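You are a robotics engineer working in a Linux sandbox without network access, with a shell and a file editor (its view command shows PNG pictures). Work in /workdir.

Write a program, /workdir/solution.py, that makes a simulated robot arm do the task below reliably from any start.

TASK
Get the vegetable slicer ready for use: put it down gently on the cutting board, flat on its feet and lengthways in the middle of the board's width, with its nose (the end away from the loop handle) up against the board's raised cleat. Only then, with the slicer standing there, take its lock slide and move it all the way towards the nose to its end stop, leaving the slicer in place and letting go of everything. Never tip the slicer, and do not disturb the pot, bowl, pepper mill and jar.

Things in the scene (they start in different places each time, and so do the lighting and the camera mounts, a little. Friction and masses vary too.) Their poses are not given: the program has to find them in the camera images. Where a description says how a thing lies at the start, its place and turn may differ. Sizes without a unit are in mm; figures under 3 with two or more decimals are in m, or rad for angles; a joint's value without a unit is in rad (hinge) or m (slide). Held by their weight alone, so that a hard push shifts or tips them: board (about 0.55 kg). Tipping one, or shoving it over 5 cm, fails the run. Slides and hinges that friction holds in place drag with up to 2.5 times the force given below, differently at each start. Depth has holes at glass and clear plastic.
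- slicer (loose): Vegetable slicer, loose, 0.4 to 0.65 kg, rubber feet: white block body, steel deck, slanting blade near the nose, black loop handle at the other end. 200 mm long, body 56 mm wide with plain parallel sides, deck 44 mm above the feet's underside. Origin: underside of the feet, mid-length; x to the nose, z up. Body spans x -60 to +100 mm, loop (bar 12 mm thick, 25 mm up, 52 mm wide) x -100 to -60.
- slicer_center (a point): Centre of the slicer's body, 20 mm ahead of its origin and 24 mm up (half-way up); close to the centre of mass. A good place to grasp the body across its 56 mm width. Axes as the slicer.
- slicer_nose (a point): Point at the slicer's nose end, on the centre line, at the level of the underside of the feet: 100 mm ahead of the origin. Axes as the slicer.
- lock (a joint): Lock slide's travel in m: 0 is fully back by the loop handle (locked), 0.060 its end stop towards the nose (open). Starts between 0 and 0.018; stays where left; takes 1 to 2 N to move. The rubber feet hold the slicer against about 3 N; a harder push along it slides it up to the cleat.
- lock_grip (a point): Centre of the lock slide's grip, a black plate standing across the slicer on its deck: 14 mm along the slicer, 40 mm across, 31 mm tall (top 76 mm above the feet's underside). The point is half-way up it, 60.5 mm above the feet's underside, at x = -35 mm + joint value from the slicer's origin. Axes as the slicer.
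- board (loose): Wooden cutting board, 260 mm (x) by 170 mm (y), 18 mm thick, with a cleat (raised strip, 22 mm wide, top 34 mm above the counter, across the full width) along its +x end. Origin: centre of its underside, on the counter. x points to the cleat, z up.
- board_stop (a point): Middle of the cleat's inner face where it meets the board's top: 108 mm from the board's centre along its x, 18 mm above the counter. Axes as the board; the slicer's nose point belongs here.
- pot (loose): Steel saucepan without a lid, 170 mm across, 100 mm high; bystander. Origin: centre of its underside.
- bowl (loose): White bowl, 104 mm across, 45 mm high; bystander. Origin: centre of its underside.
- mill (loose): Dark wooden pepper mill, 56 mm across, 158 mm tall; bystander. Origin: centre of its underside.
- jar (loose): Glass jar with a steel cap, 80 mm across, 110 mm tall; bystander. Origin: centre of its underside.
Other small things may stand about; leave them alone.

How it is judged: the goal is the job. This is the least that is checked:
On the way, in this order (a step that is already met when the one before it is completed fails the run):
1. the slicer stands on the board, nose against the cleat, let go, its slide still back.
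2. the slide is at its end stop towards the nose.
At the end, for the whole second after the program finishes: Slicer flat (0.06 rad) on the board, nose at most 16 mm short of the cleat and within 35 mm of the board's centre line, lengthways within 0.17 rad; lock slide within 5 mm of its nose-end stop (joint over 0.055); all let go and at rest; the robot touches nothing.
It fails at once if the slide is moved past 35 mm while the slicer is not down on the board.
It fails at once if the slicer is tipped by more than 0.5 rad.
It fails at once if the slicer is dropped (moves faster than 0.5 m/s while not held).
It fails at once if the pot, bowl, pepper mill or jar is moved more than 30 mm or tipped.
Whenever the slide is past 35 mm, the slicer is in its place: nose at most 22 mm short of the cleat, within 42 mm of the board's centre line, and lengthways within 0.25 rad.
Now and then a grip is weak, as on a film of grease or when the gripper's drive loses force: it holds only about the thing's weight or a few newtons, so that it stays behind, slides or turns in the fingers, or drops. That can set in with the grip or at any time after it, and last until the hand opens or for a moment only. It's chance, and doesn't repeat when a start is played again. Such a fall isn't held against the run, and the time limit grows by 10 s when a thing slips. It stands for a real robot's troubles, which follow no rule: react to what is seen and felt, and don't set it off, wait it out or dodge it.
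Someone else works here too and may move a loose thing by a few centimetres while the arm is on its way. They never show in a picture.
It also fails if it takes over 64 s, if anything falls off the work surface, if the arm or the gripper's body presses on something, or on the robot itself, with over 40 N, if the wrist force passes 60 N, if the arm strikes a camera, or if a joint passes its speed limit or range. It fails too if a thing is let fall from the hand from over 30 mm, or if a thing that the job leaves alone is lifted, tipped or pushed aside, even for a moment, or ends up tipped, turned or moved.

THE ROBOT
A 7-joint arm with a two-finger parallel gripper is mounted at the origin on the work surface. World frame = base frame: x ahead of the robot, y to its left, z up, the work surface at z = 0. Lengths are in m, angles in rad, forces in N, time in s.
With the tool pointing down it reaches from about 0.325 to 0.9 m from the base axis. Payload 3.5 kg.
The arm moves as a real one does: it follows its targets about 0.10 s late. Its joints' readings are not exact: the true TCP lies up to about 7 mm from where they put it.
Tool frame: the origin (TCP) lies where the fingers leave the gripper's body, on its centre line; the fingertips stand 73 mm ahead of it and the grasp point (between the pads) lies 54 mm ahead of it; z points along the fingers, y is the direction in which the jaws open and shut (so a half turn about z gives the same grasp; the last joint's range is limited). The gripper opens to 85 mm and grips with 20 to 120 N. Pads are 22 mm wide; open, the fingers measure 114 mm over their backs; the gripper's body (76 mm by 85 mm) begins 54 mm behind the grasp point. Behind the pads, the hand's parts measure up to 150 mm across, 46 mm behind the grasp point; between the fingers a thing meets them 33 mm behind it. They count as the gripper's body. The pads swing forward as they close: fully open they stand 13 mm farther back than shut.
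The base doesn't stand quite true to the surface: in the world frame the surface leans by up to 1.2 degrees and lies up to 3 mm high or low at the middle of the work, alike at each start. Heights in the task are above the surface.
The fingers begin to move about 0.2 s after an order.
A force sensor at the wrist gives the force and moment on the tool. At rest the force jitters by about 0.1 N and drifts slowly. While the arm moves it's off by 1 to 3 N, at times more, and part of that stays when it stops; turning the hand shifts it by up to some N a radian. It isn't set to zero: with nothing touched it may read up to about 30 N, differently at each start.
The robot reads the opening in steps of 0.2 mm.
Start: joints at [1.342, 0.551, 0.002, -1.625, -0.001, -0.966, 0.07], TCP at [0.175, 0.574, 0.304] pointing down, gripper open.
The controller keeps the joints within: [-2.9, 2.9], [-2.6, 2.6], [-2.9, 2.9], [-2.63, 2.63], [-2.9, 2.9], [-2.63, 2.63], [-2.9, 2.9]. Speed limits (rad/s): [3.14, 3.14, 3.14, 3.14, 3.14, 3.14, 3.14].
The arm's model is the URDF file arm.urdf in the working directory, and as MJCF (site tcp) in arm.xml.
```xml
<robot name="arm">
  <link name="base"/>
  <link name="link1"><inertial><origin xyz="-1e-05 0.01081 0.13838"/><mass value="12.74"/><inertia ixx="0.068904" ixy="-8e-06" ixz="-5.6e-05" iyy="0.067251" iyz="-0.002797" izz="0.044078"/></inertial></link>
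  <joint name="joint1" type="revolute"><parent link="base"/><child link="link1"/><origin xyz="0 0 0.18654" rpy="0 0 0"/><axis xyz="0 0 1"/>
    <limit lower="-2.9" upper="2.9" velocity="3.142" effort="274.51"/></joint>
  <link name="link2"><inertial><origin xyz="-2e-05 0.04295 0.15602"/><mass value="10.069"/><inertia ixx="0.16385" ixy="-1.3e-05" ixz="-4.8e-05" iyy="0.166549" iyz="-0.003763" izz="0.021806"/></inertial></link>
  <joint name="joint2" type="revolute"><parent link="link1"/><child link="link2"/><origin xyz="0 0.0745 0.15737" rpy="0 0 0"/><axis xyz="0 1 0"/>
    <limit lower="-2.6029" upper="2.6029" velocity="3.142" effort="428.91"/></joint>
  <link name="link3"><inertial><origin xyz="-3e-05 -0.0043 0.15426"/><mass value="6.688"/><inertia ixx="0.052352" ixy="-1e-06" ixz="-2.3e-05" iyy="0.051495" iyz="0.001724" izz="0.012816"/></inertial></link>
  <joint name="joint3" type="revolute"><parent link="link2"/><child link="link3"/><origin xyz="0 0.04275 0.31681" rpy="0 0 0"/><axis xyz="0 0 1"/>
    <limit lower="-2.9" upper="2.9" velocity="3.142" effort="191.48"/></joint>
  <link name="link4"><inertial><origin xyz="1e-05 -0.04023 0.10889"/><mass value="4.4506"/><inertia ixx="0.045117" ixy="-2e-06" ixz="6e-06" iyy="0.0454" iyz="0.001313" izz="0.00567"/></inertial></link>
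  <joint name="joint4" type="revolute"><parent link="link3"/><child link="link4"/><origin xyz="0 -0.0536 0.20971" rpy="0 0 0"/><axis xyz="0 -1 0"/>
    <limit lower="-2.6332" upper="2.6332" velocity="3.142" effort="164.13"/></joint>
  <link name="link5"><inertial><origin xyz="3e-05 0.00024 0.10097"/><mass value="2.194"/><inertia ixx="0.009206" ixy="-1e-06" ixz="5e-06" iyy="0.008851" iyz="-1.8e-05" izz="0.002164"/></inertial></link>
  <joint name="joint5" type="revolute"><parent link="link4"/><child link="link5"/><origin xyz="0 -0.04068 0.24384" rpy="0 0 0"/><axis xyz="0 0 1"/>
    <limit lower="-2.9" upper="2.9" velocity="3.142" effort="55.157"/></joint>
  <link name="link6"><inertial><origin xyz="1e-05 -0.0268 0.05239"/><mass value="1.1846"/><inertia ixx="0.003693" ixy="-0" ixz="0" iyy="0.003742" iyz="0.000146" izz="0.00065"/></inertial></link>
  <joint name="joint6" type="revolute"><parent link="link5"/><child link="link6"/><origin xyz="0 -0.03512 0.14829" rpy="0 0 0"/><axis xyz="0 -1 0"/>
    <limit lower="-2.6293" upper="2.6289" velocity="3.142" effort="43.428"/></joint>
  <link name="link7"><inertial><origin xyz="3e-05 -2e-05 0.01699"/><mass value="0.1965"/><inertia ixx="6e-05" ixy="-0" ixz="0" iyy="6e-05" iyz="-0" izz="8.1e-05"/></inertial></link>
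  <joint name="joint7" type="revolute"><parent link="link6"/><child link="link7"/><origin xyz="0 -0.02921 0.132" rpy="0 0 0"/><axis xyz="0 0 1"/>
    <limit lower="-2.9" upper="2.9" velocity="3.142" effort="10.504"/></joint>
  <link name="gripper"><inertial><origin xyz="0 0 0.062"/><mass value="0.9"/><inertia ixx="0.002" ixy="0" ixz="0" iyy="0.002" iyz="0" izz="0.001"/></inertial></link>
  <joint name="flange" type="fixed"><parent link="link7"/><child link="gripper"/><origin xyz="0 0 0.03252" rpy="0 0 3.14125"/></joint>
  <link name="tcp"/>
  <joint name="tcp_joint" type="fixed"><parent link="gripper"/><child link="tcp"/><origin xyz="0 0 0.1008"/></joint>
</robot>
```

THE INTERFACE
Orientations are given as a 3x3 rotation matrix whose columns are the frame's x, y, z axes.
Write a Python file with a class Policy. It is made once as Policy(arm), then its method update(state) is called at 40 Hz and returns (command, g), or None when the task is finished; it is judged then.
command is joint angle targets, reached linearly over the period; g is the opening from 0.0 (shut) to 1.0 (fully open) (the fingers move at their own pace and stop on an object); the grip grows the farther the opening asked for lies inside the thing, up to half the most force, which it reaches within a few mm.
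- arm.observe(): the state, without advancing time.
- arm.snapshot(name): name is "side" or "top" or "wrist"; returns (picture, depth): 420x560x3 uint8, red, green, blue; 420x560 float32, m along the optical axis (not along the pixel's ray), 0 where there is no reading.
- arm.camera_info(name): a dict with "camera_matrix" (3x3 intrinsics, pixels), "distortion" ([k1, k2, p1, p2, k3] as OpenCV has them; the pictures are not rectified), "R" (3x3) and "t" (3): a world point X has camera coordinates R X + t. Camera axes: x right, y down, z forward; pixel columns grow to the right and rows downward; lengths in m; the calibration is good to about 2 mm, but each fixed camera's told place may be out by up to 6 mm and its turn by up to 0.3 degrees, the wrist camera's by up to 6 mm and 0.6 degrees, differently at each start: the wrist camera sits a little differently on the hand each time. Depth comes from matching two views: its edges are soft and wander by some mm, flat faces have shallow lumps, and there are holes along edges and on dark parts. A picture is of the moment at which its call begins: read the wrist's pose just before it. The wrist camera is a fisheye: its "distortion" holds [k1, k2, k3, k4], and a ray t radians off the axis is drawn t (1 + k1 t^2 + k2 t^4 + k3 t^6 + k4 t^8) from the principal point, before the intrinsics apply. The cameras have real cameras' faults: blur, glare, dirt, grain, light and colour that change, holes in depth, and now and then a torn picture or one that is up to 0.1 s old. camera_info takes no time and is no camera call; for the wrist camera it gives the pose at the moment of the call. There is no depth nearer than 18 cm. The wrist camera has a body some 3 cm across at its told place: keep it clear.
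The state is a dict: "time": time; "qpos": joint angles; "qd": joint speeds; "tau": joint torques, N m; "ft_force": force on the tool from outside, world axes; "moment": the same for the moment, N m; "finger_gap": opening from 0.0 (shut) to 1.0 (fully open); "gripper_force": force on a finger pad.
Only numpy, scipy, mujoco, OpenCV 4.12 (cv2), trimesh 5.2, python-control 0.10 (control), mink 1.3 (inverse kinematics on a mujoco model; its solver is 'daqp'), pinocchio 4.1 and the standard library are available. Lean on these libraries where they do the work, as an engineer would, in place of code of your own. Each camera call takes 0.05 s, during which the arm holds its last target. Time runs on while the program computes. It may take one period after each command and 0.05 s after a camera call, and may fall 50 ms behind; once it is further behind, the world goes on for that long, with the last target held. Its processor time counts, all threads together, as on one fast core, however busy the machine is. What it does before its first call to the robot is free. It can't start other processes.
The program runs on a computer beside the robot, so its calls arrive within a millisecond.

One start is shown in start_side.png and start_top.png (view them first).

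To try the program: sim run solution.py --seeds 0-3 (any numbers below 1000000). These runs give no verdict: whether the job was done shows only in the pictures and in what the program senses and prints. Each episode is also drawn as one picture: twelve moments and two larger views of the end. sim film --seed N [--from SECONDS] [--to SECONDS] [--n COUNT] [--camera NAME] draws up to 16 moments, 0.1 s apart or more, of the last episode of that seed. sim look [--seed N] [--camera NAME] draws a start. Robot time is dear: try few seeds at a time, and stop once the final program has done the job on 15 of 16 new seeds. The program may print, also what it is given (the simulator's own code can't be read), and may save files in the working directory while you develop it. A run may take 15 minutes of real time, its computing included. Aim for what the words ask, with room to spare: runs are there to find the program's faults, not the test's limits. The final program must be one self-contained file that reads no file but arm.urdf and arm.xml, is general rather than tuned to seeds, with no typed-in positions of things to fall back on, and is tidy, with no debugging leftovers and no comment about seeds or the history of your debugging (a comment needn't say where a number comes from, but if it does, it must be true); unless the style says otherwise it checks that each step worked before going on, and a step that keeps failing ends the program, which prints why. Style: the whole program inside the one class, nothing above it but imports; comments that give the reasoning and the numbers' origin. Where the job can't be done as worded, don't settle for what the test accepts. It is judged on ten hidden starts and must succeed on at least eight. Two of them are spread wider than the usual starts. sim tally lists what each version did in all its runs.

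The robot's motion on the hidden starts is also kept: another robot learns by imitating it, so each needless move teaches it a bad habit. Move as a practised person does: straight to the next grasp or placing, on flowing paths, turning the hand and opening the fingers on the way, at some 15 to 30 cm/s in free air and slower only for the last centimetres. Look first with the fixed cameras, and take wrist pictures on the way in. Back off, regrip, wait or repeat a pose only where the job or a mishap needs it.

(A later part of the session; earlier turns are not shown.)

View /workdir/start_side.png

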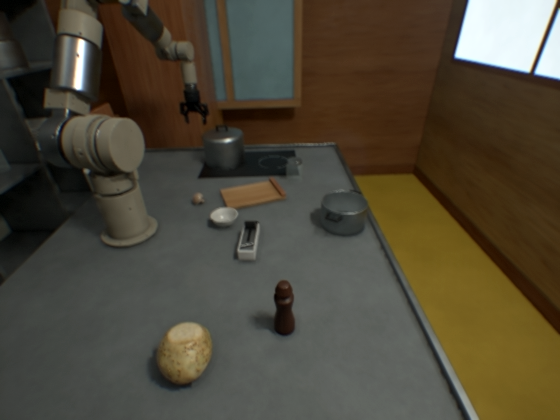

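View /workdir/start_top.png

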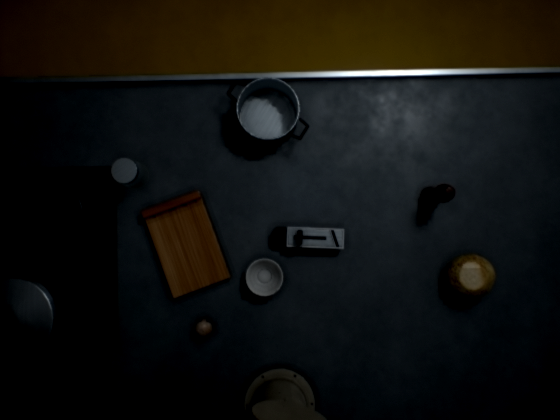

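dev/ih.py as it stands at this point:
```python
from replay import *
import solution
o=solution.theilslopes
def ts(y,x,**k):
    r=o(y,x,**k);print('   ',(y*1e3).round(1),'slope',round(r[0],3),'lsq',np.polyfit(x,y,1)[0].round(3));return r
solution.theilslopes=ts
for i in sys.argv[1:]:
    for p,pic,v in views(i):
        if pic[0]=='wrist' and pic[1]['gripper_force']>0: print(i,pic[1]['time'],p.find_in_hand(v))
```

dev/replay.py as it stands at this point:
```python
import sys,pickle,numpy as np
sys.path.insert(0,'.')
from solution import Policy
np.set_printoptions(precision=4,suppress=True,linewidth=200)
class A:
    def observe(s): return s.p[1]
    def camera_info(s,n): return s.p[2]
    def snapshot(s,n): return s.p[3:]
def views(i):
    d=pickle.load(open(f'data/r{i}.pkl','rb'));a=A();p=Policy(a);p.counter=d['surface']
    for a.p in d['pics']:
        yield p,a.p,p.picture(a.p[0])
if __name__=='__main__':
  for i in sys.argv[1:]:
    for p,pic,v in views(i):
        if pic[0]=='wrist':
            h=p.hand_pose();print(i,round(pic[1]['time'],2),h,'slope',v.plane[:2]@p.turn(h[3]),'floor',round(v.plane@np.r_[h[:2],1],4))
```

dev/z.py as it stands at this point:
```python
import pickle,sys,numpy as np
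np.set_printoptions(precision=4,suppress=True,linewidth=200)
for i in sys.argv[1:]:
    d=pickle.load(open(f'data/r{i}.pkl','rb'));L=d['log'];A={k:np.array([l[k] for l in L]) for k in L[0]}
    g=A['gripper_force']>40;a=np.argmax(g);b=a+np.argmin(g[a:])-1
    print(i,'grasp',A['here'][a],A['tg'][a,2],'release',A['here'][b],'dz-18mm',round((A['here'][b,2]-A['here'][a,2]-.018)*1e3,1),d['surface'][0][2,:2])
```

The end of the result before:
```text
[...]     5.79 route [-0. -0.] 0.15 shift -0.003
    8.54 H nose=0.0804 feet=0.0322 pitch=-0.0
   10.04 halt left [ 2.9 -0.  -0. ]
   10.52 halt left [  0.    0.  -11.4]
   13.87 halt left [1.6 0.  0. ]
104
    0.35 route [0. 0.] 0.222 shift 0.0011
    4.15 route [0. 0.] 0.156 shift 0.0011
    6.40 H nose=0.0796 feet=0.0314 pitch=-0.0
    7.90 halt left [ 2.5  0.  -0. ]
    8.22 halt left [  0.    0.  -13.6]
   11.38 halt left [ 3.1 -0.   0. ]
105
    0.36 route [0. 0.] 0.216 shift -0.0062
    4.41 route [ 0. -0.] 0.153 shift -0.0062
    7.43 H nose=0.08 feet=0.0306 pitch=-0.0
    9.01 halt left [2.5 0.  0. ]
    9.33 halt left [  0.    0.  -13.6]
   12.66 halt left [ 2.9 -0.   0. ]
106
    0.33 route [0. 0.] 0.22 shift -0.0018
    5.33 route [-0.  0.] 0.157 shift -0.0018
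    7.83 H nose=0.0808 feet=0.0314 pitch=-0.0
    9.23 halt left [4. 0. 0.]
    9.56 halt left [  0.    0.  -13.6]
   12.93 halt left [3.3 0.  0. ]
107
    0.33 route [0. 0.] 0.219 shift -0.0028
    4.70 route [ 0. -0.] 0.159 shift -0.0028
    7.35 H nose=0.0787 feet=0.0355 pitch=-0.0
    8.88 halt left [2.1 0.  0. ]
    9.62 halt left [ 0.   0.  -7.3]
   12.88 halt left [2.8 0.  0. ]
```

```bash
cd /workdir; python3 dev/plot.py 102 8 14; python3 - <<'E'
import pickle
for i in (102,107):
    print(i,*pickle.load(open(f'data/r{i}.pkl','rb'))['txt'],sep='\n   ')
E
python3 dev/ih.py 107 101; python3 dev/replay.py 107; python3 dev/z.py 100 101 102 103 104 105 106 107; ls -t pics | head -8
```

View /workdir/dev/plot.png

```bash
cd /workdir; cat solution.py
```

```text
102
    0.10 S pose=[0.5155 0.325  2.8529] base=0.0006 pitch=-0.0 tilt=0.0 lock=0.0 fl 0.0 wide
    0.10 B pose=[ 0.514  -0.3086  0.0312] fl 0.0
    0.34 route [0. 0.] 0.219 shift -0.0004
    2.42 S pose=[0.4855 0.3245 2.8531] base=0.0003 pitch=-0.0032 tilt=0.0071 lock=0.004 fl -0.0004 
    4.09 route [0. 0.] 0.15 shift -0.0004
    7.42 H nose=0.0812 feet=0.0314 pitch=-0.0
    7.42 B pose=[ 0.5032 -0.315   0.0524] fl -0.0004
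    8.92 halt left [2.9 0.  0. ]
    9.29 halt left [  0.    0.  -12.9]
   10.29 B pose=[ 0.5046 -0.3149  0.0489] fl -0.0007
   10.29 S pose=[ 0.5125 -0.3157  0.0523] base=0.0185 pitch=-0.003 tilt=0.0101 lock=0.005 fl -0.0007 
   10.29 seat [0.0002 0.0009 0.0034]
   10.29 seat [0.0002 0.0009 0.0034]
   12.94 halt left [0. 0. 0.]
   13.79 B pose=[ 0.5094 -0.3169  0.0489] fl -0.0007
   13.79 S pose=[ 0.5182 -0.3176  0.0532] base=0.0187 pitch=-0.0036 tilt=0.0036 lock=0.06 fl -0.0007 
   13.79 seat [0.     0.0008 0.0043]
107
    0.10 S pose=[0.4545 0.1914 4.4828] base=0.0012 pitch=-0.0 tilt=0.0 lock=0.0 fl 0.0 wide
    0.10 B pose=[ 0.4324 -0.2811  0.3951] fl 0.0
    0.33 route [0. 0.] 0.219 shift -0.0028
    3.23 S pose=[0.4591 0.1905 4.4643] base=0.0003 pitch=-0.0029 tilt=0.0126 lock=0.016 fl 0.0086 
    4.70 route [ 0. -0.] 0.159 shift -0.0028
    7.35 H nose=0.0787 feet=0.0355 pitch=-0.0
    7.35 B pose=[ 0.4285 -0.2779  0.3936] fl 0.0086
    8.88 halt left [2.1 0.  0. ]
    9.62 halt left [ 0.   0.  -7.3]
   10.65 B pose=[ 0.4299 -0.277   0.3953] fl 0.0041
   10.65 S pose=[ 0.4377 -0.274   0.4001] base=0.018 pitch=-0.0049 tilt=0.0053 lock=0.015 fl 0.0041 
   10.65 seat [0.     0.0002 0.0048]
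   10.65 seat [0.     0.0002 0.0048]
   12.88 halt left [2.8 0.  0. ]
   13.72 B pose=[ 0.4305 -0.2766  0.3932] fl 0.004
   13.72 S pose=[ 0.4395 -0.2736  0.4018] base=0.0181 pitch=-0.0048 tilt=0.0054 lock=0.06 fl 0.004 
   13.72 seat [0.     0.0001 0.0086]
    [ 7.7  8.5  7.7  9.4  8.5 10.2  8.5  7.7  9.4  8.5] slope 0.0 lsq 0.016
107 7.3 namespace(nose=np.float64(0.07793141115315357), feet=np.float64(0.03545693939966846), pitch=np.float64(-0.0))
    [ 8.5  9.4  9.4 11.   8.5  9.4  8.5  9.4  8.5 10.2] slope 0.0 lsq 0.003
101 7.325 namespace(nose=np.float64(0.08120066203252173), feet=np.float64(0.03462614195453964), pitch=np.float64(-0.0))
107 0.28 [0.1762 0.5733 0.255  1.2748 0.0106] slope [0.009  0.0033] floor 0.0086
107 3.17 [ 0.4513  0.1722  0.1564 -1.7987 -0.0006] slope [0.0018 0.0046] floor -0.0062
107 7.3 [ 0.4524 -0.2734  0.1509  0.3881 -0.0008] slope [0.002  0.0083] floor 0.004
107 10.6 [ 0.4594 -0.2663  0.1576  0.3941 -0.0046] slope [0.0024 0.0079] floor 0.0041
107 13.68 [ 0.4656 -0.2634  0.1515  0.4004 -0.0048] slope [0.0019 0.008 ] floor 0.0041
100 grasp [ 0.5899  0.0937  0.0377 -2.3385  0.0012] 0.037316984371992865 release [ 0.4975 -0.1917  0.0548  0.3178  0.0005] dz-18mm -0.9 [0.0035 0.0021]
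101 grasp [ 0.5262 -0.067   0.0391  1.6716 -0.0001] 0.038722888079969126 release [ 0.5761  0.1765  0.0576 -0.1071 -0.0002] dz-18mm 0.5 [0.009  0.0013]
102 grasp [0.4668 0.3307 0.0332 2.8532 0.0008] 0.03294748173515549 release [ 0.5324 -0.3138  0.051   0.0516 -0.    ] dz-18mm -0.2 [0.0065 0.0035]
103 grasp [ 0.5649 -0.2326  0.0332 -1.0072 -0.0008] 0.032958163631319176 release [0.4496 0.2244 0.0497 0.1226 0.0002] dz-18mm -1.5 [0.007  0.0067]
104 grasp [ 0.5303  0.2491  0.0395 -0.7523 -0.0009] 0.03905143278989501 release [ 0.5644 -0.1087  0.0576 -0.0739  0.0001] dz-18mm 0.1 [0.0027 0.0038]
105 grasp [ 0.6137  0.2654  0.0369 -0.9795 -0.0001] 0.036710294772990065 release [ 0.5726 -0.3103  0.0555  0.0353  0.0005] dz-18mm 0.6 [0.0066 0.005 ]
106 grasp [ 0.5444 -0.1398  0.0404 -1.8066 -0.    ] 0.04010207752306953 release [ 0.5658  0.2793  0.059  -0.25    0.0001] dz-18mm 0.6 [0.0078 0.0022]
107 grasp [ 0.4528  0.1713  0.0421 -1.8186 -0.0012] 0.04194468837275696 release [ 0.4582 -0.2656  0.0581  0.3934  0.0004] dz-18mm -2.0 [ 0.0081 -0.0006]
film_35_107.png
film_34_106.png
film_33_105.png
film_32_104.png
film_31_103.png
film_30_102.png
film_29_101.png
film_28_100.png
```

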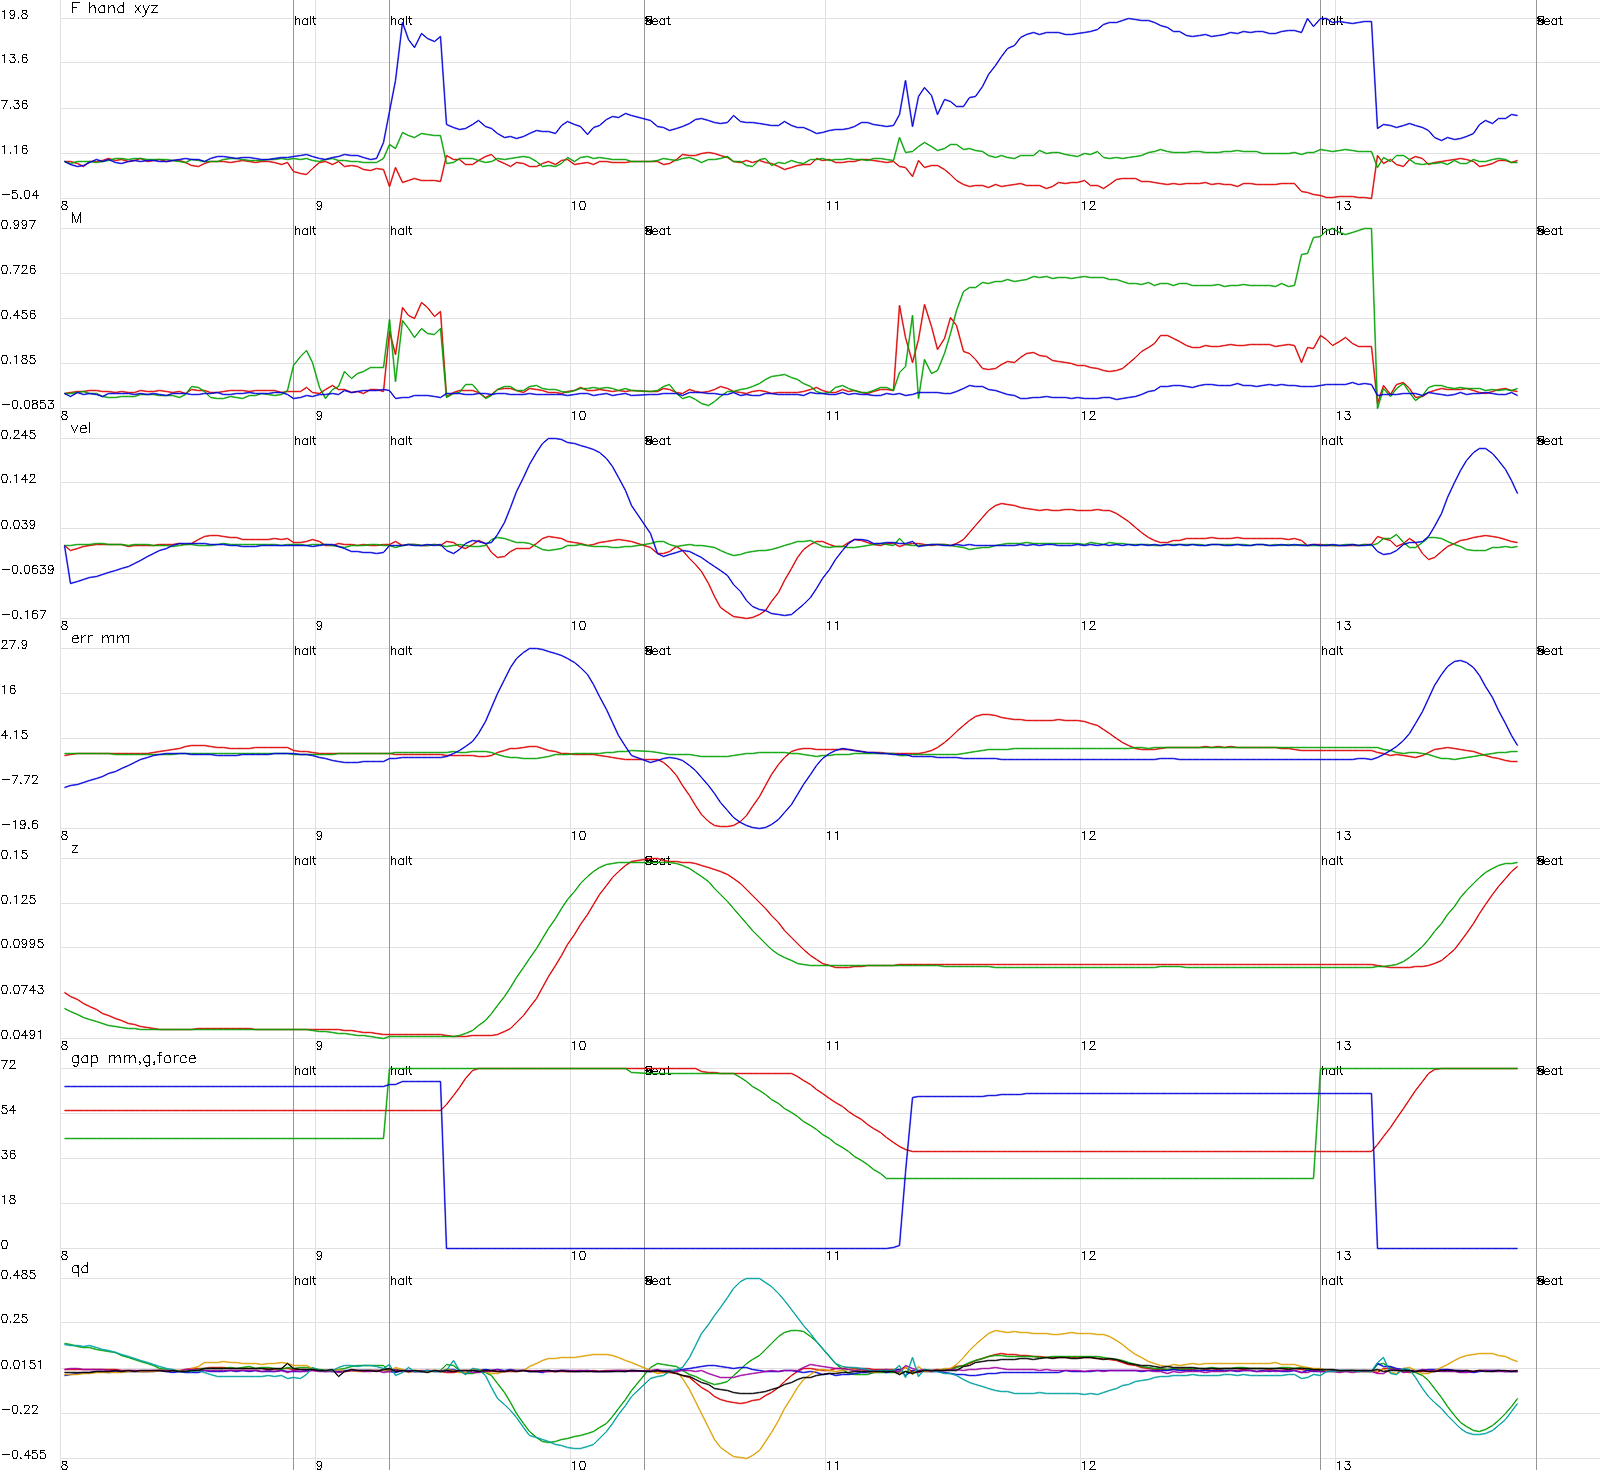

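```text
from types import SimpleNamespace

import cv2
import mink
import mujoco
import numpy as np
from scipy.optimize import least_squares
from scipy.spatial.transform import Rotation
from scipy.stats import theilslopes


class Policy:
    """Stands the slicer against the board's cleat, then opens its lock slide.

    Seeing uses depth only, as the colour pictures range from black to washed out. The fixed cameras
    find the things; the wrist camera corrects the aim on the way in and checks each result.
    Moving is a sum of overlapping smooth strokes, so corners and corrections blend into the path.
    The job is a generator that yields once per control period. A mishap raises InterruptedError and
    is followed by a fresh look; RuntimeError ends the program with its reason.

    Positions are in the counter's frame (z = 0 on the counter). A thing's pose is (x, y, yaw); the
    hand's is (x, y, z, yaw, pitch) of its grasp point. The hand's x axis, the camera's side, always
    points to the slicer's nose, which keeps nose and cleat in view.
    """

    # From the task's description (m, s).
    PERIOD = 0.025
    LAG = 0.10
    TCP_TO_GRASP = 0.054
    FULL_GAP = 0.085
    DECK, BODY_WIDTH, NOSE_X, CENTRE_X = 0.044, 0.056, 0.100, 0.020
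    GRIP_TOP, GRIP_WIDTH, GRIP_BACK_X, LOCK_TRAVEL = 0.076, 0.040, -0.035, 0.060
    BOARD_TOP, CLEAT_X = 0.018, 0.108
    # Upward faces as (height, x from, x to, half width), the main one first. The slicer's are its
    # deck, its loop and the stretch in which the grip starts; the board's are its top and its cleat.
    SLICER = ((0.044, -0.060, 0.100, 0.028), (0.031, -0.100, -0.060, 0.026), (0.076, -0.042, -0.010, 0.020))
    BOARD = ((0.018, -0.130, 0.130, 0.085), (0.034, 0.108, 0.130, 0.085))

    # Heights of the grasp point above the slicer's feet.
    BODY_GRASP = 0.033  # the gripper's body, 54 mm higher, clears the lock grip by 11 mm
    GRIP_GRASP = 0.072  # the fingertips, 19 mm lower, clear the deck by 9 mm
    LOOK = 0.130  # the camera, 123 mm higher, has the deck 2 cm beyond its 18 cm blind range
    # Heights of the grasp point above the counter.
    TRAVEL = 0.200  # the fingertips clear the tallest bystander, the 158 mm mill
    CARRY = 0.150  # the cleat is in depth range, with 15 mm to spare for starting down

    # Speeds (m/s, rad/s): free air, vertical moves near things, feeling for a contact, turning.
    FAST, NEAR, FEEL, TURN = 0.27, 0.16, 0.015, 1.3
    # Tries per step; with recoveries of some 7 s each, more would not fit into the 64 s allowed.
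    TRIES = 5

    def __init__(self, arm):
        cv2.setNumThreads(1)  # all threads' time counts, so more of them gain nothing
        self.model = mujoco.MjModel.from_xml_path("arm.xml")
        self.data = mujoco.MjData(self.model)
        self.config = mink.Configuration(self.model)
        self.tool_task = mink.FrameTask("tcp", "site", position_cost=100.0, orientation_cost=30.0)
        # The spare joint keeps the elbow up, but lets it swing a little when joint 7 is far round:
        # that covers the headings which joint 7's range of +-2.9 rad alone would miss.
        self.posture_task = mink.PostureTask(self.model, cost=[0, 0, 0.3, 0, 0.1, 0, 0.35], gain=0.1)
        # Two solver steps a period at 1.25 rad/s each stay at 80% of the joints' speed limit.
        self.limits = [mink.ConfigurationLimit(self.model, min_distance_from_limits=0.04),
                       mink.VelocityLimit(self.model, {f"joint{i}": 1.25 for i in range(1, 8)})]

        self.arm = arm
        self.state, self.now = None, 0.0
        self.counter = np.eye(3), np.zeros(3)  # the counter's frame in the base frame
        self.goal, self.strokes, self.lead = None, [], 0.0
        self.gap_order = self.gap_goal = self.FULL_GAP
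        self.held_width = None  # set while losing the grip would be a mishap
        self.camera_shift = 0.0
        self.floor = 0.0  # the counter's height under the hand, as the arm's own readings have it
        self.slicer = self.board = self.obstacles = self.in_hand = None
        self.job = self.run()

    def update(self, state):
        self.state, self.now = state, state["time"]
        try:
            next(self.job)
        except StopIteration:
            return None
        except RuntimeError as reason:
            print(f"Stopped: {reason}.")
            return None
        # The fingers open at once but close at 7 cm/s, half their own pace, so as not to knock.
        self.gap_order = max(self.gap_goal, self.gap_order - 0.07 * self.PERIOD)
        self.now = self.arm.observe()["time"]  # pictures take time
        return self.joints_for(self.target(self.now + self.PERIOD + self.lead)), self.gap_order / self.FULL_GAP

    # ------------------------------------------------------------------ the job

    def run(self):
        self.survey()
        yield from self.keep_trying("placing the slicer", self.place_slicer, self.placing_fault)
        yield from self.keep_trying("opening the lock", self.open_lock, self.lock_fault)
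        problem = self.placing_fault()
        if problem:
            raise RuntimeError(f"the lock is open, but {problem}")
        gap, aside, askew = self.seating()
        print(f"Done: nose {gap * 1e3:.0f} mm from the cleat, {aside * 1e3:.0f} mm off the centre line, "
              f"{askew:.2f} rad askew, slide at {self.slicer.lock * 1e3:.0f} mm.")

    def keep_trying(self, name, step, fault):
        """Does a step, lets go and looks at the result, until `fault` finds nothing wrong."""
        for _ in range(self.TRIES):
            try:
                yield from step()
            except InterruptedError as mishap:
                print(f"{self.now:.1f} s, {name}: {mishap}.")
                self.brake()
            yield from self.let_go_and_look()
            problem = fault()
            if not problem:
                return
            print(f"{self.now:.1f} s, {name}: {problem}.")
        raise RuntimeError(f"{name} failed {self.TRIES} times, last because {problem}")

    def survey(self):
        """First look, from the start pose, where the arm hides nothing."""
        self.sense()
        self.config.update(self.state["qpos"])
        views = [view for view in (self.picture("top"), self.picture("side")) if view]
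        if not views:
            raise RuntimeError("the fixed cameras do not show the counter")
        slope_x, slope_y, height = np.mean([view.plane for view in views], axis=0)
        for view in views:
            self.slicer = self.slicer or self.find_slicer(view)
            self.board = self.board or self.find_board(view)
        for _ in range(3):  # a picture may be torn
            if not (self.slicer and self.board):
                self.slicer = self.slicer or self.find_with_fixed_cameras(self.find_slicer)
                self.board = self.board or self.find_with_fixed_cameras(self.find_board)
        if not (self.slicer and self.board):
            raise RuntimeError(f"the {'board' if self.slicer else 'slicer'} is not to be seen")

        # Whatever else stands on the counter. Points above travel height are the arm itself.
        points = self.probe(views[0], self.grid(0.4, 0.65, 0.008) + [0.55, 0], 0.0)
        points = points[(points[:, 2] > 0.012) & (points[:, 2] < self.TRAVEL)]
        x, y = self.to_local(self.slicer.pose, points[:, :2]).T
        self.obstacles = points[(np.abs(x) > self.NOSE_X + 0.015) | (np.abs(y) > self.BODY_WIDTH / 2 + 0.015)]

        self.counter = Rotation.from_rotvec([slope_y, -slope_x, 0]).as_matrix(), np.array([0, 0, height])
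        self.calibrate_wrist_camera()
        self.goal = self.hand_pose()

    def place_slicer(self):
        if self.slicer.lock > 0.030:  # lifting it with the slide past 35 mm is forbidden
            raise RuntimeError("the slicer is out of place with its slide too far open to lift it")
        yield from self.pick_up()
        yield from self.carry()
        yield from self.set_down()

    def pick_up(self):
        def grasp_x():  # the centre, or farther forward if the lock grip would meet the knuckles
            return max(self.CENTRE_X, self.GRIP_BACK_X + self.slicer.lock + 0.035)

        def aim():  # the hand pitches with a slicer that has fallen with one end on something
            pitch = self.slicer.pitch if abs(self.slicer.pitch) > 0.03 else 0.0
            return np.r_[self.to_world(self.slicer.pose, [grasp_x(), 0]), self.slicer.pose[2], pitch]

        def base():
            return self.floor + self.slicer.base - grasp_x() * self.slicer.pitch

        def look(view):
            found = self.find_slicer(view, self.slicer)
            if found:
                self.slicer = found
                self.gap_goal = self.gap_order = self.room_for_fingers(view, grasp_x())
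            return found

        self.gap_goal = self.FULL_GAP
        bow, height = self.route(aim(), hanging=0.019, lowest=min(self.goal[2], self.TRAVEL))
        across = self.go_over(aim(), bow, z=height)
        yield from self.home_in("slicer", look, aim, across, base() + self.LOOK)
        self.in_hand = SimpleNamespace(nose=self.NOSE_X - grasp_x(), feet=self.BODY_GRASP, pitch=0.0)
        # The fingertips pass the deck slowly enough to stop within the force limit should one meet it.
        down = self.go(self.NEAR, z=base() + self.BODY_GRASP + 0.022)
        low = self.go(0.06, z=base() + self.BODY_GRASP, ramp=0.25, delay=down.end - 0.25 - self.now)
        yield from self.grasp(low, self.BODY_WIDTH)

    def carry(self):
        def aim():  # 5 mm short of the cleat, over twice what the wrist camera misjudges
            xy = self.to_world(self.board.pose, [self.CLEAT_X - self.in_hand.nose - 0.005, 0])
            return np.r_[xy, self.board.pose[2], -self.in_hand.pitch]

        def look(view):
            self.in_hand = self.find_in_hand(view) or self.in_hand
            found = self.find_board(view, self.board)
            self.board = found or self.board
            return found

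        bow, height = self.route(aim(), hanging=self.BODY_GRASP, lowest=self.floor + self.CARRY)
        up = self.go(0.22, z=height)
        # Starting across 0.5 s before the lift ends rounds the corner by about 3 cm.
        across = self.go_over(aim(), bow, delay=up.end - 0.5 - self.now)
        yield from self.home_in("board", look, aim, across, self.floor + self.CARRY - 0.015)

    def set_down(self):
        """Lowers the slicer to just above the board, feels forward for the cleat, then down."""
        def landed():  # most of the slicer's 4 to 6.4 N of weight has left the hand
            return self.load()[0][2] - carrying[2] > 3.5

        def touched():
            # The bare board gives way at about 1.5 N, within the force reading's error, but 0.19 m
            # below the sensor that is 0.28 N m, well clear of the moment reading's 0.05 N m.
            return self.load()[1][1] - moment[1] > 0.15 or landed()

        # At 5 mm above the board the nose still meets the 16 mm cleat. The last centimetre to there
        # is a slower stroke of its own, in case the slicer has slipped lower.
        standing = self.floor + self.BOARD_TOP + self.in_hand.feet
        past_cleat = self.ahead(0.010)
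        down = self.go(self.NEAR, z=standing + 0.015)
        low = self.go(0.04, z=standing + 0.005, ramp=0.25, delay=down.end - 0.35 - self.now)
        yield from self.until(down.end - 0.25)
        carrying = self.load()[0]
        yield from self.until(low.end - 0.05, landed)
        for _ in range(3):
            if landed():  # too soon: rubber feet on the board would drag it along
                self.halt()
                yield from self.until(self.go(0.03, z=self.goal[2] + 0.004, ramp=0.15).end)
            forward = self.go(self.FEEL, xy=past_cleat, ramp=0.1)
            yield from self.until(self.now + 0.15, landed)
            moment = self.load()[1]
            yield from self.until(forward.end + self.LAG, touched)
            if not landed():
                break
        self.halt()
        down = self.go(self.FEEL, z=standing - 0.012, ramp=0.1)
        if not (yield from self.until(down.end + self.LAG, landed)):
            print(f"{self.now:.1f} s: the landing was not felt.")
        self.halt()

    def open_lock(self):
        """Takes the grip across its width, as the hand is already turned, and pushes it to its stop."""
        if self.slicer.lock < 0.030 and self.placing_fault():
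            yield from self.keep_trying("placing the slicer again", self.place_slicer, self.placing_fault)
        pose, travel = self.slicer.pose, self.LOCK_TRAVEL - self.slicer.lock
        height = self.floor + self.slicer.base + self.GRIP_GRASP
        self.gap_goal = self.GRIP_WIDTH + 0.030
        over = self.go(self.NEAR, xy=self.to_world(pose, [self.GRIP_BACK_X + self.slicer.lock, 0]),
                       yaw=self.goal[3] + self.wrap(pose[2] - self.goal[3]), pitch=0.0, ramp=0.25)
        down = self.go(self.NEAR, z=height, ramp=0.3, delay=max(over.end - 0.5 - self.now, 0))
        free = yield from self.grasp(down, self.GRIP_WIDTH)

        # The slide may drag with 5 N, more than the feet or the board hold by weight alone (some 3 N),
        # so the hand leans on it with 12 N. The arm is about 10 N/mm stiff and lags 0.1 s: a gain
        # of 0.3 mm/s per N settles without swinging, and 4 mm keeps the fingertips off the deck.
        def lean():
            sink = 0.0003 * (12.0 - (self.load()[0][2] - free[2])) * self.PERIOD
            self.goal[2] = np.clip(self.goal[2] - sink, height - 0.004, height + 0.004)

        def at_stop():  # 0.25 N m is 1.6 N more than the slide's drag
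            lean()
            return self.now > earliest and self.load()[1][1] - drag > 0.25

        # Briskly to 5 mm before where the stop was seen, then feeling for it up to 6 mm beyond.
        brisk = max(travel - 0.005, 0.0)
        push = self.go(0.08, xy=self.ahead(brisk), ramp=0.25)
        last = self.go(self.FEEL, xy=self.ahead(travel + 0.006 - brisk), ramp=0.25, delay=push.end - 0.25 - self.now)
        moments = []
        while self.now < push.end:
            lean()
            moments.append(self.load()[1][1])
            yield from self.until(self.now + self.PERIOD)
        drag = np.median(moments[-8:])
        earliest = last.end - last.ramp / 2 - 0.006 / self.FEEL
        yield from self.until(last.end + self.LAG, at_stop)
        self.halt(0.0)

    def grasp(self, down, width):
        """Ends the stroke `down` with the fingers closed on `width`; returns the free hand's force."""
        force = self.load()[0]

        def blocked():  # moving alone shifts the reading by 3 N or so
            return self.load()[0][2] - force[2] > 10.0

        # Ordered 0.35 s ahead, the fingers start to move when the pads are beside the thing.
        # Once they are about to touch it, their own push on it is no sign of trouble.
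        if not (yield from self.until(down.end - 0.35, blocked)):
            self.gap_goal = width - 0.012  # far enough inside for the full grip
< truncated lines 281-512 >
....clip(self.floor, *sorted((seen, seen + sunk)))
        return view

    def picture(self, name):
        """A depth picture with its camera and the counter's plane in it, or None without a counter."""
        self.sense()
        info, hand = self.arm.camera_info(name), self.hand_frame()
        depth = self.arm.snapshot(name)[1]
        self.sense()
        lean, origin = self.counter
        view = SimpleNamespace(depth=depth, hand=hand, K=info["camera_matrix"], distortion=info["distortion"],
                               R=info["R"] @ lean, wrist=name == "wrist", plane=np.zeros(3))
        view.eye = -view.R.T @ (info["R"] @ origin + info["t"])
        if view.wrist:
            view.eye -= self.camera_shift * hand[0][:, 1]
            view.centre, view.span = hand[1][:2], (0.2, 0.2)
        else:
            view.centre, view.span = np.array([0.55, 0.0]), (0.3, 0.55)  # the arm's reach on the counter

        # Heights are taken from the counter as this very picture shows it, which cancels most of the
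        # camera's error. The counter is the lowest large surface; the band narrows to its 2 mm lumps.
        points = self.probe(view, self.grid(*view.span, view.span[0] / 18) + view.centre, 0.0)
        points = points[np.abs(points[:, 2]) < 0.04]
        if len(points) < 100:
            return None
        view.plane = self.fit_plane(points, np.percentile(points[:, 2], 20), (0.009, 0.006, 0.004, 0.004))
        return view

    def project(self, view, points):
        """For each point, the depth read at its pixel (NaN for none) and its own depth."""
        local = (points - view.eye) @ view.R.T
        own = np.maximum(local[:, 2], 1e-3)
        rays = local[:, :2] / own[:, None]
        if view.wrist:
            pixels = cv2.fisheye.distortPoints(rays[None], view.K, view.distortion)[0]
        else:  # the fixed cameras report no distortion
            pixels = rays * np.diag(view.K)[:2] + view.K[:2, 2]
        u, v = np.rint(pixels).astype(int).T
        rows, columns = view.depth.shape
        read = view.depth[v.clip(0, rows - 1), u.clip(0, columns - 1)]
        return np.where((read > 0) & (u >= 0) & (u < columns) & (v >= 0) & (v < rows), read, np.nan), own

    def probe(self, view, xy, height):
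        """What the camera sees along its rays through `xy` at `height`, as (x, y, height)."""
        through = np.c_[xy, xy @ view.plane[:2] + view.plane[2] + height]
        read, own = self.project(view, through)
        points = view.eye + (through - view.eye) * (read / own)[:, None]
        points[:, 2] -= points[:, :2] @ view.plane[:2] + view.plane[2]
        return points

    def level(self, view, xy, height):
        """+1 where a face lies at `height`, -1 where the camera sees past it, 0 where it cannot tell.

        Unlike a point cloud, this outline does not depend on the side it is seen from.
        The 9 mm band is half the smallest step in the scene, the board's edge.
        """
        error = self.probe(view, xy, height)[:, 2] - height
        return (np.abs(error) < 0.009).astype(np.float32) - (error <= -0.009)

    def search(self, view, faces, base, near):
        """Coarse template match: all over the view, or within 6 cm and 0.3 rad of `near`."""
        step = 0.005 if near else 0.007
        if near:
            centre, span, yaws = near.pose[:2], (0.06, 0.06), near.pose[2] + 0.15 * np.arange(-2, 3)
        else:
            centre, span, yaws = view.centre, view.span, np.radians(np.arange(0, 360, 10))
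        half = round((np.hypot(*faces[0][2:]) + 0.015) / step)
        nx, ny = (round(s / step) + half for s in span)
        xy = self.grid(nx * step, ny * step, step) + centre
        maps = np.stack([self.level(view, xy, base + face[0]) for face in faces], axis=-1)
        maps[:, 1:] = maps[:, 1:] > 0  # the small faces only tell front from back
        maps = maps.reshape(2 * nx + 1, 2 * ny + 1, -1)
        cells = self.grid(half * step, half * step, step)
        best = -np.inf, None
        for yaw in yaws:
            inside = np.stack([self.inside(cells @ self.turn(yaw), face) for face in faces], axis=-1)
            template = (inside > 0).astype(np.float32)
            template[:, 0] -= 0.7 * ((inside[:, 0] < 0) & (inside[:, 0] > -0.015))  # free all round
            scores = cv2.matchTemplate(maps, template.reshape(2 * half + 1, 2 * half + 1, -1), cv2.TM_CCORR)
            _, score, _, (j, i) = cv2.minMaxLoc(scores)
            if score > best[0]:
                best = score, np.r_[centre + step * np.array([i + half - nx, j + half - ny]), yaw]
        return best[1]

    def refine(self, view, faces, pose, support):
        """Fits the faces' outlines, standing on the plane `support`; None if the main one is not there."""
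        def sample(face, margin):
            local = self.face_grid(face, margin)
            inside, xy = self.inside(local, face), self.to_world(pose, local)
            return xy, inside, self.level(view, xy, xy @ support[:2] + support[2] + face[0])

        def misfit(change):  # x, y, yaw / 10, and by how much the soft edges swell the outline
            moved = pose + change[:3] * [1, 1, 10]
            errors = [np.tanh((self.inside(self.to_local(moved, xy), face) + change[3]) / 0.003) - seen
                      for face, xy, seen in edges]
            return np.concatenate(errors + [change * [100, 100, 100, 1000]])  # what is unseen stays put

        for _ in range(4):
            edges = []
            for face in faces:
                xy, inside, seen = sample(face, 0.010)
                keep = (inside < 0.010) & (seen != 0)
                edges.append((face, xy[keep], seen[keep]))
            change = least_squares(misfit, np.zeros(4), method="lm", xtol=1e-2, ftol=1e-3, max_nfev=30).x
            pose = pose + change[:3] * [1, 1, 10]
            if np.abs(change[:3]).max() < 0.002:  # else the samples missed part of the edges
                break

        # Some of each face must show, little be seen through, and little stick out round it.
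        # Soft edges eat a larger share of the narrow cleat than of a main face.
        for face, see_through in zip(faces, (0.12, 0.4)):
            _, inside, seen = sample(face, 0.015)
            core, rim = seen[inside > 0.004], seen[inside < -0.005]
            if np.mean(core > 0) < 0.1 or np.mean(core < 0) > see_through or np.mean(rim > 0) > 0.35:
                return None
        return pose

    def find_board(self, view, near=None):
        pose = self.refine(view, self.BOARD, self.search(view, self.BOARD, 0.0, near), np.zeros(3))
        return None if pose is None else SimpleNamespace(pose=pose)

    def find_slicer(self, view, near=None):
        """The slicer's pose, the height and slope it stands at, and its slide's travel; or None."""
        # After a fall it may stand on the counter, on the board, or with one end on board or cleat.
        for base in [near.base] if near else [0.0, self.BOARD_TOP, 0.009, 0.027]:
            pose = self.search(view, self.SLICER, base, near)
            middle = self.to_world(pose, self.grid(0.06, 0.016, 0.004) + [self.CENTRE_X, 0])
            deck = self.probe(view, middle, base + self.DECK) - [0, 0, self.DECK]
            deck = deck[np.abs(deck[:, 2] - base) < 0.02]
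            if len(deck) < 0.4 * len(middle):
                continue
            support = self.fit_plane(deck, np.median(deck[:, 2]), (0.010, 0.006, 0.004))
            if not view.wrist:  # from afar the deck is too few pixels for a slope
                support = np.array([0, 0, np.median(deck[:, 2])])
            pose = self.refine(view, self.SLICER[:1], pose, support)
            if pose is None:
                continue
            pose = self.right_way_round(view, pose, support)
            lock = self.find_lock(view, pose, support) if view.wrist else 0.0  # too fine to read from afar
            if lock is not None:  # with no grip on top, it is not on its feet
                slope = support[:2] @ self.turn(pose[2])
                return SimpleNamespace(pose=pose, base=support @ np.r_[pose[:2], 1], pitch=-slope[0],
                                       tilt=np.linalg.norm(slope), lock=lock)
        return None

    def right_way_round(self, view, pose, support):
        """The deck is the same either way round; turns the pose if loop and grip clearly say so."""
        def evidence(guess):
            total = 0.0
            for face in self.SLICER[1:]:
                xy = self.to_world(guess, self.face_grid(face, 0.0))
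                total += np.mean(self.level(view, xy, xy @ support[:2] + support[2] + face[0]) > 0)
            return total

        turned = np.r_[self.to_world(pose, [2 * self.CENTRE_X, 0]), pose[2] + np.pi]
        return turned if evidence(turned) > evidence(pose) + 0.2 else pose

    def room_for_fingers(self, view, x):
        """How far the fingers can open at `x` along the slicer without coming down on a neighbour."""
        pose, base = self.slicer.pose, self.slicer.base
        points = self.probe(view, self.to_world(pose, self.grid(0.03, 0.09, 0.002) + [x, 0]), base)
        along, aside = np.abs(self.to_local(pose, points[points[:, 2] > base + 0.010, :2]) - [x, 0]).T
        aside = np.sort(aside[(along < 0.016) & (aside > self.BODY_WIDTH / 2 + 0.008)])
        nearest = aside[10] if len(aside) > 10 else np.inf  # fewer are stray pixels
        # A finger is 14.5 mm thick and gets 3 mm of air; the slicer needs 4 mm on each side.
        return np.clip(2 * (nearest - 0.0175), self.BODY_WIDTH + 0.008, self.FULL_GAP)

    def find_lock(self, view, pose, support):
        """The slide's travel, from the back edge of its 14 mm grip: seen from the nose's side, that
        edge is a clean outline even if the black grip itself gives no depth. None if there is no grip."""
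        local = self.grid(0.060, 0.014, 0.001)
        xy = self.to_world(pose, local)
        clear = self.level(view, xy, xy @ support[:2] + support[2] + self.GRIP_TOP) < 0
        along, clear = np.unique(local[:, 0]), clear.reshape(121, -1).mean(axis=1)
        match = np.correlate(clear - 0.5, np.r_[np.ones(7), -np.ones(14)], "valid")
        travel = along[np.argmax(match) + 14] - 0.001 - self.GRIP_BACK_X  # the soft outline reads 1 mm forward
        # A perfect match scores 10.5 and a bare deck -3.5.
        return travel if match.max() > 4 and -0.008 < travel < self.LOCK_TRAVEL + 0.008 else None

    def find_with_fixed_cameras(self, find):
        for name in ("top", "side"):
            view = self.picture(name)
            found = view and find(view)
            if found:
                return found
        return None

    def outline(self, view, start, direction):
        """Distance from `start` (hand axes) to the outline of what is too near the wrist camera for depth."""
        axes, point = view.hand
        steps = np.arange(0, 0.1, 0.0004)
        blind = np.isnan(self.project(view, (start + np.outer(steps, direction)) @ axes.T + point)[0])
        blind = np.convolve(blind, np.ones(5), "same") > 2.5  # ignores specks
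        return steps[np.argmax(blind != blind[2])]

    def calibrate_wrist_camera(self):
        """The open pads stand evenly about the hand's centre line; where the camera sees their
        middle is its sideways error, the one that would make the fingers shove things."""
        view = self.picture("wrist")
        if view:
            # The pads' inner edges farthest from the camera, along their last centimetre.
            starts = [np.array([-0.011, 0, z]) for z in np.linspace(-0.003, 0.007, 6)]
            left, right = np.median([[self.outline(view, s, [0, side, 0]) for side in (1, -1)] for s in starts], axis=0)
            if abs(left + right - self.FULL_GAP) < 0.010:
                self.camera_shift = (left - right) / 2
            self.floor = view.plane @ np.r_[view.hand[1][:2], 1]

    def find_in_hand(self, view):
        """How the slicer lies in the fingers, from its outline: the narrower its 56 mm deck looks,
        the lower it hangs. None if the outline is not a slicer's."""
        axes, point = view.hand
        eye, deck = (view.eye - point) @ axes, self.DECK - self.BODY_GRASP
        nose = 0.02 + np.median([self.outline(view, [0.02, y, deck], [1, 0, 0]) for y in (-0.012, 0, 0.012)])
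        if nose < 0.055:
            return None
        seen = np.array([[x, 0, deck] for x in np.linspace(0.025, nose - 0.008, 10)])  # ahead of the pads
        widths = np.array([self.outline(view, s, [0, 1, 0]) + self.outline(view, s, [0, -1, 0]) for s in seen])
        if np.abs(np.median(widths) - self.BODY_WIDTH) > 0.016 or widths.min() < 0.03:
            return None
        true = eye + (seen - eye) * (self.BODY_WIDTH / widths)[:, None]
        slope, height = theilslopes(true[:, 2], true[:, 0], method="joint")[:2]
        if abs(slope) < 0.08:  # the slope is good to only 0.04 rad, the height to about 1 mm
            slope, height = 0.0, np.median(true[:, 2])
        ray = np.array([nose, deck]) - eye[::2]
        tip = eye[::2] + ray * (height + slope * eye[0] - eye[2]) / (ray[1] - slope * ray[0])
        forward, up = tip @ self.turn(np.arctan(slope))
        return SimpleNamespace(nose=forward, feet=self.DECK - up, pitch=-np.arctan(slope))

    # ------------------------------------------------------------------ geometry

    @staticmethod
    def fit_plane(points, height, bands):
        """(dz/dx, dz/dy, z at the origin) of the points near `height`, within ever narrower bands."""
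        plane, rows = np.array([0, 0, height]), np.c_[points[:, :2], np.ones(len(points))]
        for band in bands:
            near = np.abs(rows @ plane - points[:, 2]) < band
            if near.sum() >= 10:
                plane = np.linalg.lstsq(rows[near], points[near, 2], rcond=None)[0]
        return plane

    @staticmethod
    def inside(xy, face):
        """How far each point lies inside a face's rectangle; negative outside."""
        _, back, front, half_width = face
        return np.minimum(np.minimum(xy[:, 0] - back, front - xy[:, 0]), half_width - np.abs(xy[:, 1]))

    @staticmethod
    def grid(half_x, half_y, step):
        nx, ny = round(half_x / step), round(half_y / step)
        return np.mgrid[-nx:nx + 1, -ny:ny + 1].reshape(2, -1).T * step

    def face_grid(self, face, margin):
        _, back, front, half_width = face
        return self.grid((front - back) / 2 + margin, half_width + margin, 0.0025) + [(front + back) / 2, 0]

    @staticmethod
    def turn(angle):
        return np.array([[np.cos(angle), -np.sin(angle)], [np.sin(angle), np.cos(angle)]])

    @staticmethod
    def wrap(angle):
        return (angle + np.pi) % (2 * np.pi) - np.pi

    def to_world(self, pose, xy):
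        return np.asarray(xy) @ self.turn(pose[2]).T + pose[:2]

    def to_local(self, pose, xy):
        return (np.asarray(xy) - pose[:2]) @ self.turn(pose[2])
```

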